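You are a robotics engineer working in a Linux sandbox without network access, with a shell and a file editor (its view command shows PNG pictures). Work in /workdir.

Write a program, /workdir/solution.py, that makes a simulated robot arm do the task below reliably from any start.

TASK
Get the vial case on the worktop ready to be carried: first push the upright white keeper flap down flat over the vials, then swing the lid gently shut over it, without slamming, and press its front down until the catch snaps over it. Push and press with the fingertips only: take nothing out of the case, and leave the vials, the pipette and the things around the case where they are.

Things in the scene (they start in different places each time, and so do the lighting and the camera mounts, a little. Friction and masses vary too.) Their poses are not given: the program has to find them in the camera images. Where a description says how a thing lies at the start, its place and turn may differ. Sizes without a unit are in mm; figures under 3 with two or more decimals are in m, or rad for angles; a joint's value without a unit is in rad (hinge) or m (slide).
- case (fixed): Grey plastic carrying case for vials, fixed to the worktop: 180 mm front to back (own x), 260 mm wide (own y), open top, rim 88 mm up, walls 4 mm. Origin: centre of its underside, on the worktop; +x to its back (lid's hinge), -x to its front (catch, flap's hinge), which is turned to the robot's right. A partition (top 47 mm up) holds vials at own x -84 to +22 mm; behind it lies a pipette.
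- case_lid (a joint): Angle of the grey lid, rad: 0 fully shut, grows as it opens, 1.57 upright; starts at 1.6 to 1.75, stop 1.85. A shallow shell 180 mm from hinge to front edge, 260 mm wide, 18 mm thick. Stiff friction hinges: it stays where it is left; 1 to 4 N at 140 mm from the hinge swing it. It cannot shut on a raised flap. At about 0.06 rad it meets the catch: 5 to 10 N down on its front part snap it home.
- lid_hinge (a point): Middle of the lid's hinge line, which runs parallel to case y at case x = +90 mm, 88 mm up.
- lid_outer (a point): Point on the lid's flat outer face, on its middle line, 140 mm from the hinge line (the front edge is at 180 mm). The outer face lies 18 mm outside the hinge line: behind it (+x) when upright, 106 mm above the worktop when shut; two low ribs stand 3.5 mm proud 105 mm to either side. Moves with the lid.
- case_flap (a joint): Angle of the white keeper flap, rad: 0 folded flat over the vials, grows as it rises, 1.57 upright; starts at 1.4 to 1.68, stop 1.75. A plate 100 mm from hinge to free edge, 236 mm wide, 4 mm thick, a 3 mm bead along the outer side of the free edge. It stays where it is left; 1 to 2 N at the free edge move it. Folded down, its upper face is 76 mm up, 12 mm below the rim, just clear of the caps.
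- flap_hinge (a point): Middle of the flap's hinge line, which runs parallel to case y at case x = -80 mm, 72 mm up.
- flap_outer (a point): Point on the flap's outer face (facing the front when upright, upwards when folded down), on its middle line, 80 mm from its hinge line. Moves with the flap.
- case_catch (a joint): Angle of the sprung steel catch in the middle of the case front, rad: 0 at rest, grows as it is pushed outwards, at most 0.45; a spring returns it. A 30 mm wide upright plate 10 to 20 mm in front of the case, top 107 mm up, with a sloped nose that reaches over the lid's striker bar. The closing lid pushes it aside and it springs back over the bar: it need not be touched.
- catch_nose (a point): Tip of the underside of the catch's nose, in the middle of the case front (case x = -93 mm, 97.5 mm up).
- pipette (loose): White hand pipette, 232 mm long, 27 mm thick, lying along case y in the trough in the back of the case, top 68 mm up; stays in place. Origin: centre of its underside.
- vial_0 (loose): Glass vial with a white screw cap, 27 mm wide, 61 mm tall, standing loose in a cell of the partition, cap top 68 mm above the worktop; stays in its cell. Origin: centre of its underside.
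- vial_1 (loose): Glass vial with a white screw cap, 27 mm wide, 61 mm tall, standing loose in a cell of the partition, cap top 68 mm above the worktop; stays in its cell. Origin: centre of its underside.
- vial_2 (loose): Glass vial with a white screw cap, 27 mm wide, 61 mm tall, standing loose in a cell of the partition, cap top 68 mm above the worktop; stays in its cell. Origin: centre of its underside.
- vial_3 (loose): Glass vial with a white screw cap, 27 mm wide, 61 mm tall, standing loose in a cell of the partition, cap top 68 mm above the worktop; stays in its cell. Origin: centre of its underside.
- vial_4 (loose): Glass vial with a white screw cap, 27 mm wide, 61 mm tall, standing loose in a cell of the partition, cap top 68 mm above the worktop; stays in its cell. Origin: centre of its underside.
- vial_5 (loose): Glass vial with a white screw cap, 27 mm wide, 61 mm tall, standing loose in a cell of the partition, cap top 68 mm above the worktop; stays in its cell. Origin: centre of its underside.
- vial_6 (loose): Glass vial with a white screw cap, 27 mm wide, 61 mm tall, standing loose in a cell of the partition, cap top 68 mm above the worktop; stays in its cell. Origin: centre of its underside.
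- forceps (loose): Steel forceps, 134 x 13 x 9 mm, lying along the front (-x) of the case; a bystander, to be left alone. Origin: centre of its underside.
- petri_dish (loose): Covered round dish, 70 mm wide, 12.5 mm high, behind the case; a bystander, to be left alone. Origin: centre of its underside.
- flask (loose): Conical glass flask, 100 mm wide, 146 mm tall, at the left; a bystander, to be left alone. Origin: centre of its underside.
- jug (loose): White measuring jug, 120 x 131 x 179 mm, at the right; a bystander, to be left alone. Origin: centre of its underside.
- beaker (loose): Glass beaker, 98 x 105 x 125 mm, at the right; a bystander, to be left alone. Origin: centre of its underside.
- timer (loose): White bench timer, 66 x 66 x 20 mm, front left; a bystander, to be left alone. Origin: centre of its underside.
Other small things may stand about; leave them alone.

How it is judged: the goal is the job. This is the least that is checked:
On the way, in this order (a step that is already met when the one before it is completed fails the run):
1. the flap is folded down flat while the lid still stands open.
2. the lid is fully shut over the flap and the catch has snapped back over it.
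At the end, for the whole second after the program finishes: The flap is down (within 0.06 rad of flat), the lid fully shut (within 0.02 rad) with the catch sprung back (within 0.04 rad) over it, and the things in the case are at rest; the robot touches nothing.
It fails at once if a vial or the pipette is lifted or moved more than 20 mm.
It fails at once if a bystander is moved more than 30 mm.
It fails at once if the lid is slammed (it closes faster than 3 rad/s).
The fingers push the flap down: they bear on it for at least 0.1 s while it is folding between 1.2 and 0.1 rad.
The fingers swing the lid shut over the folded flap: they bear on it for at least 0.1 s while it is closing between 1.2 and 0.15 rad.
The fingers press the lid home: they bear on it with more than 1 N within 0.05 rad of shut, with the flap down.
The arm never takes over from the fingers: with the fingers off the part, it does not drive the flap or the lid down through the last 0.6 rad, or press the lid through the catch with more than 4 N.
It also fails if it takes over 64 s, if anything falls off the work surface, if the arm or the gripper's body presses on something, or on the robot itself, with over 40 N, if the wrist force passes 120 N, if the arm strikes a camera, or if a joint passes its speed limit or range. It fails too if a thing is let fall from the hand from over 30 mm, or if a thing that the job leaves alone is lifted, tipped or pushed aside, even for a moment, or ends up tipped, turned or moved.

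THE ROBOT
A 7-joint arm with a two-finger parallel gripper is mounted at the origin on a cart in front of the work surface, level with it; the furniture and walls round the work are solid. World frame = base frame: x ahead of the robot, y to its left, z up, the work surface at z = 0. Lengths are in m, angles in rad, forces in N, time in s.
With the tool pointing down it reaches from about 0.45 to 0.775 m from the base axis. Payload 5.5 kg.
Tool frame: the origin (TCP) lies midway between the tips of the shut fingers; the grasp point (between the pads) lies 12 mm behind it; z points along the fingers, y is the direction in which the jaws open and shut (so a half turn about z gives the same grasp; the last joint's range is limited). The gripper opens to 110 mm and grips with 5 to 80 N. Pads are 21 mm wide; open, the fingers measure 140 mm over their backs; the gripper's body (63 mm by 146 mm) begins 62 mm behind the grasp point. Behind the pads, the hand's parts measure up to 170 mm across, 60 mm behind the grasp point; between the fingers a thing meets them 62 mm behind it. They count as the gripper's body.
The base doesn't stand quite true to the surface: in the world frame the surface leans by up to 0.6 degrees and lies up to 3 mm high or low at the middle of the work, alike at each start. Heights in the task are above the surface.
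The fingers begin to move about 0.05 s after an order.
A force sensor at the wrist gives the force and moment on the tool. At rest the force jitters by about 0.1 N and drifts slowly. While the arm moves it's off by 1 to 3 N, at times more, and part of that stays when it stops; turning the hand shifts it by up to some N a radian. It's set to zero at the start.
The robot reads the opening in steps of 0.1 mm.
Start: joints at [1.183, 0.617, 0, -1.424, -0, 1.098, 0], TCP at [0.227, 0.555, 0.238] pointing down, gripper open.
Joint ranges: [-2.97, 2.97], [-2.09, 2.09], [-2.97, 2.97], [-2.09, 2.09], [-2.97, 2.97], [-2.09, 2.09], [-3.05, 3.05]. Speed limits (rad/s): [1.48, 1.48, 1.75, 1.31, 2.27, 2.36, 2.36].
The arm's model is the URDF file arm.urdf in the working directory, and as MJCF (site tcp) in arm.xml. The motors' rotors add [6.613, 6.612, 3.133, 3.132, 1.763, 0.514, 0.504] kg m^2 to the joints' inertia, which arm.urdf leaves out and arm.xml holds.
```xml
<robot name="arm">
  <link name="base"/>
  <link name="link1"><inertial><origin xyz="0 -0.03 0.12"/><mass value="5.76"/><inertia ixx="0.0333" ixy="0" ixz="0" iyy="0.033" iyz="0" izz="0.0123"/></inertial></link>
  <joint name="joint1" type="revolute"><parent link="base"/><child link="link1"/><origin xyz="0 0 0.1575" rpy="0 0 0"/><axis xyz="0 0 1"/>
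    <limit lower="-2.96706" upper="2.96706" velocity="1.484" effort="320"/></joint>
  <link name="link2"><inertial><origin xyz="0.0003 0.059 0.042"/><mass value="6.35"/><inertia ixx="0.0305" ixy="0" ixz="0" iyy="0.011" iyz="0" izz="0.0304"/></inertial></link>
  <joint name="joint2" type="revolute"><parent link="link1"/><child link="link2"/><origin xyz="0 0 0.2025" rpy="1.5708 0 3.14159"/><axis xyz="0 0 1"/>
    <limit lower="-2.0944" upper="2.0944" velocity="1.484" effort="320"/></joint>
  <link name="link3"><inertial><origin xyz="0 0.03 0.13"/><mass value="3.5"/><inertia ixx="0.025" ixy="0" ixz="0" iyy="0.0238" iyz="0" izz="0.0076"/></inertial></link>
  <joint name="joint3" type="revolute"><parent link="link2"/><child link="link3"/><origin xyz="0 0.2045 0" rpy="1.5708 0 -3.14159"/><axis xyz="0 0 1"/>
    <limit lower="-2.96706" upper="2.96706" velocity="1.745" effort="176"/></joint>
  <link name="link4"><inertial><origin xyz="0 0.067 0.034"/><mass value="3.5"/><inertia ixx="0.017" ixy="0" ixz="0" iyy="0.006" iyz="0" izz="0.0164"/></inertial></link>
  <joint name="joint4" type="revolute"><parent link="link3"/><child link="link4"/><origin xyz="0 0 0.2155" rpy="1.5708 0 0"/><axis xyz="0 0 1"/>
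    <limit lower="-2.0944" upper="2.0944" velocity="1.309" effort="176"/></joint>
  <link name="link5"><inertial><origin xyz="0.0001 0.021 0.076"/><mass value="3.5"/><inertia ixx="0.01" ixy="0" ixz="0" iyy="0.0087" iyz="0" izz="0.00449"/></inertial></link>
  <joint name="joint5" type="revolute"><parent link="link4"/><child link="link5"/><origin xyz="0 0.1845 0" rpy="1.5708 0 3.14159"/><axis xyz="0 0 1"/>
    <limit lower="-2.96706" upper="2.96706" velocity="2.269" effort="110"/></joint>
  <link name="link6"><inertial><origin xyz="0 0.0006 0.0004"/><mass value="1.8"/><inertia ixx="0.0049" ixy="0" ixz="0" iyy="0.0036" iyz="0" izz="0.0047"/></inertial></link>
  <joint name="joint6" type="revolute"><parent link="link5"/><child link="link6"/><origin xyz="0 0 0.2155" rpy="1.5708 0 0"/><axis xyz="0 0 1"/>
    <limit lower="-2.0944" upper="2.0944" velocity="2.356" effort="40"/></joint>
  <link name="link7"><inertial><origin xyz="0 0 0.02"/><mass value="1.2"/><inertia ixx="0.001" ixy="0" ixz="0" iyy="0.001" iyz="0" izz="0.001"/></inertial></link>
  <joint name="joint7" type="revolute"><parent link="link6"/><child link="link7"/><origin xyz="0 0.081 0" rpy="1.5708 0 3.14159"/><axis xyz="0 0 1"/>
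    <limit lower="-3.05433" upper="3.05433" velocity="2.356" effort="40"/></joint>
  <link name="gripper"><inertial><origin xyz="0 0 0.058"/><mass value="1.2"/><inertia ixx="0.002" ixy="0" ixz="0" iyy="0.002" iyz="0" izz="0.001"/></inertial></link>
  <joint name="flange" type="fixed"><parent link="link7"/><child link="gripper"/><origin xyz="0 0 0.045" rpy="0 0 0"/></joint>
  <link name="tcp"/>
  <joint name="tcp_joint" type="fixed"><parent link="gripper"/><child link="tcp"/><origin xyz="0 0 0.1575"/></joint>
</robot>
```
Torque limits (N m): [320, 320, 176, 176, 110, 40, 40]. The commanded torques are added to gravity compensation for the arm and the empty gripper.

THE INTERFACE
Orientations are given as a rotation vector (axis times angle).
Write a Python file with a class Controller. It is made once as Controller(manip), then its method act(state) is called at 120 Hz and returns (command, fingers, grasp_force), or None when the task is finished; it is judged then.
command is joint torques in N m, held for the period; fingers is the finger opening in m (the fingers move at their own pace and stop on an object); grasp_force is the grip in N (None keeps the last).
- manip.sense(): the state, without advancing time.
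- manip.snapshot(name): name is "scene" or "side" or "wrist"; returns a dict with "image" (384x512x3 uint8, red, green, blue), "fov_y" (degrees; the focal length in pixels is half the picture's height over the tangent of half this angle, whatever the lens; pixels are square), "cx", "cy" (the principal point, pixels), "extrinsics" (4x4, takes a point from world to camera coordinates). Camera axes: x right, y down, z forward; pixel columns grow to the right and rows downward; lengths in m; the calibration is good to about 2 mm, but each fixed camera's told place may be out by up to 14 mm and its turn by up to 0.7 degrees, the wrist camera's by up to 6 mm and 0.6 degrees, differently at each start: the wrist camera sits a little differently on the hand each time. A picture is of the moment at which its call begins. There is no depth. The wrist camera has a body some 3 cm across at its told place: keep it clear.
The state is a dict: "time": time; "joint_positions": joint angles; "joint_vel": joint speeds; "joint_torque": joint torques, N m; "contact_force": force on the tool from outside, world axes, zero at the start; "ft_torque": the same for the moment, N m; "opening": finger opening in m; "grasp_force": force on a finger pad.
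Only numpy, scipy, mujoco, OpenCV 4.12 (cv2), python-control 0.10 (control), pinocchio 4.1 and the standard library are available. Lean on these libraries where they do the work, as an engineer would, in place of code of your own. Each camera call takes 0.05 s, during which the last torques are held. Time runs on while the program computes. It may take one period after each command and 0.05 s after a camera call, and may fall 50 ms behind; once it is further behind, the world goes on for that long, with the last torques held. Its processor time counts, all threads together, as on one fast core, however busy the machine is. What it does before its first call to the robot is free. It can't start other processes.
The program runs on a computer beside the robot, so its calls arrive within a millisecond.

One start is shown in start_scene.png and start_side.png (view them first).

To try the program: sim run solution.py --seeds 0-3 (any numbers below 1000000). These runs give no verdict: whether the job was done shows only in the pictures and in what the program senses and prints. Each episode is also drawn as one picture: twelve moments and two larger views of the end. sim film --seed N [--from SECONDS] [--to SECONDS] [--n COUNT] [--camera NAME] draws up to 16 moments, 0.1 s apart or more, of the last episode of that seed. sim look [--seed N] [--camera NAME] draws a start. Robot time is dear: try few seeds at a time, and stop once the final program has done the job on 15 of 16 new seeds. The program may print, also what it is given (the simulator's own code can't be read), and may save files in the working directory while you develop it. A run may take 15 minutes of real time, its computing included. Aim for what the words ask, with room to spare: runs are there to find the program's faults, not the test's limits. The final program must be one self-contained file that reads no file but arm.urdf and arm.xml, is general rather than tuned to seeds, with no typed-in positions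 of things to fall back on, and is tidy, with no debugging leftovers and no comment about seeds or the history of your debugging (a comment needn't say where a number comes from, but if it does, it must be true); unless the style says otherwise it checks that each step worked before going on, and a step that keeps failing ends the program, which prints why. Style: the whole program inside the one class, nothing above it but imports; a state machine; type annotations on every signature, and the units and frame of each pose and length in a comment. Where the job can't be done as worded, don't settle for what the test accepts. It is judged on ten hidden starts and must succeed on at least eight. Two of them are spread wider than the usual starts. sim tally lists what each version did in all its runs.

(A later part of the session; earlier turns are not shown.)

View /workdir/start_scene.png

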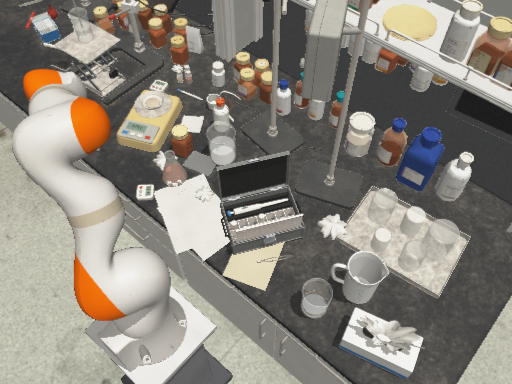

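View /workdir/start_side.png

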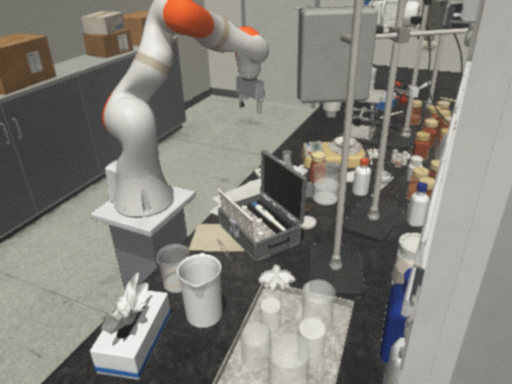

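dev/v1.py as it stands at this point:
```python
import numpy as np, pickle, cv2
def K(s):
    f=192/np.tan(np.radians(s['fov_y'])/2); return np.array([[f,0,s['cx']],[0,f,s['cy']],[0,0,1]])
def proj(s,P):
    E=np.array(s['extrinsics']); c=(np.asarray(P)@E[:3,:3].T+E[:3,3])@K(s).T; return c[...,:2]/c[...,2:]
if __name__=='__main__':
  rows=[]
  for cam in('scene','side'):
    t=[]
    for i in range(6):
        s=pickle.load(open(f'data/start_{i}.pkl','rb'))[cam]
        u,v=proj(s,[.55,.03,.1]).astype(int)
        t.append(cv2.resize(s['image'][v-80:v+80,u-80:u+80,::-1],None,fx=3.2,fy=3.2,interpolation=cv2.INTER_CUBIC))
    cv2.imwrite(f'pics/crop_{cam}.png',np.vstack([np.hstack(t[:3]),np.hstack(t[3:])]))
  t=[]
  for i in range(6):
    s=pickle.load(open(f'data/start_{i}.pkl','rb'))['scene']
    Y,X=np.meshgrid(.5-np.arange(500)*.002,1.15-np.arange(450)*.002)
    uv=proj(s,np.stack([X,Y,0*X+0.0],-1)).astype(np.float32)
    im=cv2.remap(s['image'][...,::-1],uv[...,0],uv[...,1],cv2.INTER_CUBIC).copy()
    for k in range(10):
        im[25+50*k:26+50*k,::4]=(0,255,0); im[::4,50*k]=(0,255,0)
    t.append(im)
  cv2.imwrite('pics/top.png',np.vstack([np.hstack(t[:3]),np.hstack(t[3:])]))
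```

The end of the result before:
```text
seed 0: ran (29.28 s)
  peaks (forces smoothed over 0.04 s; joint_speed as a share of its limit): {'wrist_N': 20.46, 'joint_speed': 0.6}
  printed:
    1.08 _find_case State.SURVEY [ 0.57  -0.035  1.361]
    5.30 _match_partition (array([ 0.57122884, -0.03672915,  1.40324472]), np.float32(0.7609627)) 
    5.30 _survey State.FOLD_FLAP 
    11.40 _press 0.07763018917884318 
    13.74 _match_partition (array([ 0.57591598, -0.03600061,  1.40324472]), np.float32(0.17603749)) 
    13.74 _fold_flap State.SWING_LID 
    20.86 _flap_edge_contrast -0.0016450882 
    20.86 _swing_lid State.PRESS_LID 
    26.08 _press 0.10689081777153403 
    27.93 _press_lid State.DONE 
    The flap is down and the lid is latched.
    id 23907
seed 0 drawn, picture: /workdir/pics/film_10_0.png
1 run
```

```bash
cd /workdir; cat > dev/v5.py <<'E'
import sys; sys.path.insert(0,'dev')
from v1 import *
np.set_printoptions(precision=4,suppress=True,linewidth=200)
sh,l,c=pickle.load(open(f'data/r_{sys.argv[1]}.pkl','rb'))
im=[cv2.resize(s[3]['image'][...,::-1],None,fx=1.5,fy=1.5) for s in sh[2:6]]
cv2.imwrite('pics/w.png',np.vstack([np.hstack(im[:2]),np.hstack(im[2:])]))
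for a,b,k in((7.5,11.8,12),(16.5,21,20),(23.5,26.3,6)):
    print(l[(l[:,0]>a)&(l[:,0]<b)][::k,:7])
E
python dev/v5.py 23907
```

View /workdir/pics/film_10_0.png

View /workdir/pics/w.png

```text
[[ 7.5083  0.4698 -0.1565  0.14   -0.1411  0.0627 -0.0636]
 [ 7.6083  0.4698 -0.1565  0.14   -0.231  -0.092  -0.0312]
 [ 7.7083  0.4698 -0.1565  0.14   -0.0451  0.4108  0.0376]
 [ 7.8083  0.4698 -0.1565  0.14    0.2157  0.2598 -0.1744]
 [ 7.9083  0.4699 -0.1563  0.14   -0.128  -0.2104  0.5028]
 [ 8.0083  0.4704 -0.153   0.14   -0.8743 -1.1211 -0.1605]
 [ 8.1083  0.4717 -0.1457  0.14   -0.7161 -0.1471  0.7591]
 [ 8.2083  0.473  -0.1378  0.1401 -1.5926  0.4468  1.1899]
 [ 8.3083  0.4744 -0.13    0.1398 -0.4208 -0.5786  0.5621]
 [ 8.4083  0.4756 -0.1222  0.1403 -0.6415  0.1228 -0.1353]
 [ 8.5083  0.4769 -0.1145  0.1422 -0.6697  1.4674  0.5435]
 [ 8.6083  0.4783 -0.1068  0.1431 -0.6653 -2.7064 -1.7242]
 [ 8.7083  0.4796 -0.099   0.143  -0.6604 -2.3508  0.2816]
 [ 8.8083  0.4809 -0.0912  0.1421 -0.17   -1.013  -0.9567]
 [ 8.9083  0.4822 -0.0835  0.1403 -0.6049 -1.9983  0.0252]
 [ 9.0083  0.4835 -0.076   0.1376 -0.3764 -1.4294  1.0182]
 [ 9.1083  0.4846 -0.0689  0.1341 -1.2569 -1.318   0.3124]
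 [ 9.2083  0.4858 -0.0623  0.1298 -1.3984 -2.1054 -0.5335]
 [ 9.3083  0.4868 -0.0562  0.1247 -0.5828 -1.7591 -0.3419]
 [ 9.4083  0.4877 -0.0507  0.1191 -0.8495 -0.7332  1.829 ]
 [ 9.5083  0.4885 -0.0457  0.1128 -0.6909  0.2216  0.9742]
 [ 9.6083  0.4892 -0.0416  0.1061  1.0719 -0.1384  2.8757]
 [ 9.7083  0.4898 -0.0382  0.0988 -0.6682  0.461   0.5219]
 [ 9.8083  0.4902 -0.0358  0.092  -0.197   0.7131  0.2655]
 [ 9.9083  0.4903 -0.035   0.0892 -0.4237  1.0078  0.7189]
 [10.0083  0.4903 -0.035   0.0891 -0.9578  0.3874  1.193 ]
 [10.1083  0.4904 -0.035   0.089  -0.7062  0.471   1.7626]
 [10.2083  0.4904 -0.0351  0.088  -0.6854  0.5801  1.1669]
 [10.3083  0.4904 -0.0351  0.0869 -0.3401  0.0037  1.388 ]
 [10.4083  0.4904 -0.035   0.0857 -0.5779  1.2382  1.4462]
 [10.5083  0.4904 -0.0351  0.0845 -0.3392  0.7727  1.41  ]
 [10.6083  0.4904 -0.0351  0.0833 -0.1287  0.3913  1.5018]
 [10.7083  0.4904 -0.0351  0.0821 -0.1312  0.2859  1.5153]
 [10.8083  0.4904 -0.035   0.0809 -0.3871  0.4492  1.3836]
 [10.9083  0.4904 -0.0351  0.0797  0.4394  1.0173  1.1619]
 [11.0083  0.4904 -0.0351  0.0785 -0.1162  0.6879  0.7349]
 [11.1083  0.4904 -0.035   0.0775 -1.9741 -1.1402 13.6961]
 [11.2083  0.4904 -0.035   0.0777 -1.157   0.4215  6.3726]
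 [11.3083  0.4904 -0.035   0.0777 -1.8916 -0.1068  7.5001]
 [11.4083  0.4904 -0.035   0.0776 -1.3246  0.0871  8.3669]
 [11.5083  0.4904 -0.0351  0.0781 -0.5016  0.4062 -1.7905]
 [11.6083  0.4903 -0.0352  0.084  -0.8676 -0.4838 -2.0952]
 [11.7083  0.4904 -0.0352  0.0996 -0.8445 -0.9313 -0.3894]]
[[16.5083  0.5238  0.1591  0.2319 -0.0509  0.6715 -0.3963]
 [16.675   0.5232  0.159   0.2251 -0.6614  0.4504 -0.7518]
 [16.8417  0.5232  0.159   0.225  -0.1988  0.9436 -0.3763]
 [17.0083  0.522   0.1521  0.2251  0.0985 -0.7057  0.0186]
 [17.175   0.5198  0.139   0.2254 -0.3689  0.4758  0.2375]
 [17.3417  0.5176  0.1258  0.2252 -0.4069 -0.2609 -1.2265]
 [17.5083  0.5154  0.113   0.2271 -0.1444  0.236  -1.9822]
 [17.675   0.5134  0.1008  0.2313 -0.971   3.6366 -2.8711]
 [17.8417  0.5112  0.0877  0.2338  0.3026  3.4135 -2.2816]
 [18.0083  0.5089  0.0746  0.2352 -0.5626  3.2056 -2.2722]
 [18.175   0.5067  0.0614  0.2354 -0.4061  1.6755 -2.8172]
 [18.3417  0.5044  0.0483  0.2344 -0.336   2.1582 -0.3898]
 [18.5083  0.5023  0.0353  0.2321 -0.3828  2.1277 -0.9231]
 [18.675   0.5001  0.0225  0.2287  0.4252  2.4336 -0.4988]
 [18.8417  0.498   0.0103  0.2241 -0.7365  3.3754 -0.9747]
 [19.0083  0.496  -0.0016  0.2183 -0.6247  1.1833 -1.1547]
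 [19.175   0.4941 -0.0129  0.2115 -1.1948  2.6258  0.3308]
 [19.3417  0.4923 -0.0236  0.2037 -0.5388  1.324  -2.0744]
 [19.5083  0.4906 -0.0335  0.1949 -0.002   1.1298  0.2538]
 [19.675   0.4891 -0.0426  0.1853 -0.7362  2.0842 -0.7597]
 [19.8417  0.4877 -0.0507  0.1749 -1.5831  0.6711 -0.9769]
 [20.0083  0.4865 -0.058   0.1638 -0.6986  1.2298 -0.3986]
 [20.175   0.4854 -0.0642  0.152  -1.0058  0.0268  1.1351]
 [20.3417  0.4845 -0.0696  0.1399 -0.8745  0.3582  0.3435]
 [20.5083  0.4839 -0.0734  0.1286 -1.2879 -0.3038 -1.1056]
 [20.675   0.4838 -0.0738  0.1269 -0.5411  0.9839  0.3948]
 [20.8417  0.4838 -0.0738  0.1269 -0.4347  0.655   0.5778]]
[[23.5083  0.5621 -0.091   0.1337 -0.5394  0.6786 -0.2036]
 [23.5583  0.5621 -0.091   0.1331  0.2356  0.1618 -0.2478]
 [23.6083  0.562  -0.091   0.1324 -0.1623 -0.2973 -0.5896]
 [23.6583  0.5621 -0.091   0.1318 -0.9221 -0.0773 -0.8555]
 [23.7083  0.5621 -0.091   0.1312 -0.8606 -0.19    0.1007]
 [23.7583  0.5621 -0.0909  0.1306 -0.3375  0.4354 -0.262 ]
 [23.8083  0.5621 -0.091   0.13   -0.0238  0.0167 -0.1706]
 [23.8583  0.5621 -0.091   0.1295 -0.0378 -0.2044 -0.5055]
 [23.9083  0.5621 -0.091   0.1289 -0.0339 -0.0944 -0.2143]
 [23.9583  0.5621 -0.091   0.1283  0.3743  0.1061 -0.4449]
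 [24.0083  0.5621 -0.091   0.1277 -0.6779 -0.0161 -0.4857]
 [24.0583  0.5621 -0.091   0.1271 -0.5025  0.0505 -1.19  ]
 [24.1083  0.5621 -0.091   0.1265 -0.1059 -0.1958  0.4668]
 [24.1583  0.562  -0.091   0.1259 -0.3174 -0.6519  1.0281]
 [24.2083  0.562  -0.091   0.1253 -0.2248 -0.4676  1.0101]
 [24.2583  0.562  -0.0911  0.1247  0.2498 -0.8206  0.4255]
 [24.3083  0.562  -0.0911  0.1241 -0.2176 -1.2615  1.115 ]
 [24.3583  0.562  -0.091   0.1235 -0.421  -0.8     0.9848]
 [24.4083  0.562  -0.091   0.1229 -0.5205 -0.9296  1.1424]
 [24.4583  0.562  -0.091   0.1223 -1.0208 -1.3459  0.6108]
 [24.5083  0.562  -0.091   0.1217 -0.8876 -1.233   1.201 ]
 [24.5583  0.562  -0.091   0.1211 -0.7682 -0.523   1.2821]
 [24.6083  0.562  -0.091   0.1205 -0.2482 -0.0323  1.0891]
 [24.6583  0.562  -0.091   0.1199 -0.8228 -0.1569  0.9304]
 [24.7083  0.562  -0.0909  0.1193 -1.3272 -0.62    0.8443]
 [24.7583  0.562  -0.091   0.1187 -1.4573 -0.1274  0.295 ]
 [24.8083  0.5621 -0.091   0.1181 -1.2814 -0.292   0.9728]
 [24.8583  0.5621 -0.091   0.1175 -0.4201 -0.4974  0.4528]
 [24.9083  0.562  -0.091   0.1169 -1.0385 -0.336   0.6243]
 [24.9583  0.562  -0.091   0.1163 -0.6769 -0.5024  0.8406]
 [25.0083  0.562  -0.091   0.1157 -1.3082 -1.1718  5.5245]
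 [25.0583  0.562  -0.0911  0.1153 -0.9764 -1.0992  7.2743]
 [25.1083  0.562  -0.0911  0.1148 -1.6463 -1.0134  8.1066]
 [25.1583  0.562  -0.0912  0.1143 -1.7574 -2.5007 10.1169]
 [25.2083  0.562  -0.0913  0.1137 -1.5905 -2.5317 11.1918]
 [25.2583  0.562  -0.0913  0.113  -1.2532 -5.2347  6.4193]
 [25.3083  0.5619 -0.0913  0.1122 -0.9225 -2.762   2.8528]
 [25.3583  0.562  -0.0909  0.1114 -0.6511  0.2316 -0.4368]
 [25.4083  0.5621 -0.0909  0.1107 -0.6366 -1.8087  2.696 ]
 [25.4583  0.5621 -0.0908  0.1101 -0.4436 -0.0742 -0.3091]
 [25.5083  0.5621 -0.0907  0.1095  0.0632 -0.3831  0.0059]
 [25.5583  0.5621 -0.0907  0.1089 -0.5871  0.1002 -0.3537]
 [25.6083  0.5621 -0.0907  0.1083 -0.0898 -0.2029 -0.4873]
 [25.6583  0.5621 -0.0907  0.1077 -0.623   0.2795 -0.1547]
 [25.7083  0.5621 -0.0908  0.1072 -1.5815  0.6184  6.5129]
 [25.7583  0.5621 -0.0908  0.107  -2.4299  3.1319 17.0655]
 [25.8083  0.5621 -0.0908  0.1069 -3.1336  3.529  18.6783]
 [25.8583  0.5621 -0.0908  0.107  -2.2038  3.4288 14.5598]
 [25.9083  0.5621 -0.0908  0.107  -2.3549  3.4914 16.6301]
 [25.9583  0.5621 -0.0908  0.1069 -2.7959  3.7153 17.8202]
 [26.0083  0.5621 -0.0908  0.1069 -2.4953  4.114  18.8068]
 [26.0583  0.5621 -0.0908  0.1069 -2.7454  4.2545 20.1246]
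 [26.1083  0.5621 -0.0909  0.1069 -2.8258  4.8407 20.3939]
 [26.1583  0.5621 -0.0908  0.107  -1.8095  3.8015 14.4466]
 [26.2083  0.5621 -0.0908  0.1076 -0.4048 -0.081  -1.9183]
 [26.2583  0.562  -0.091   0.1098 -0.4001 -0.1847 -3.2189]]
```

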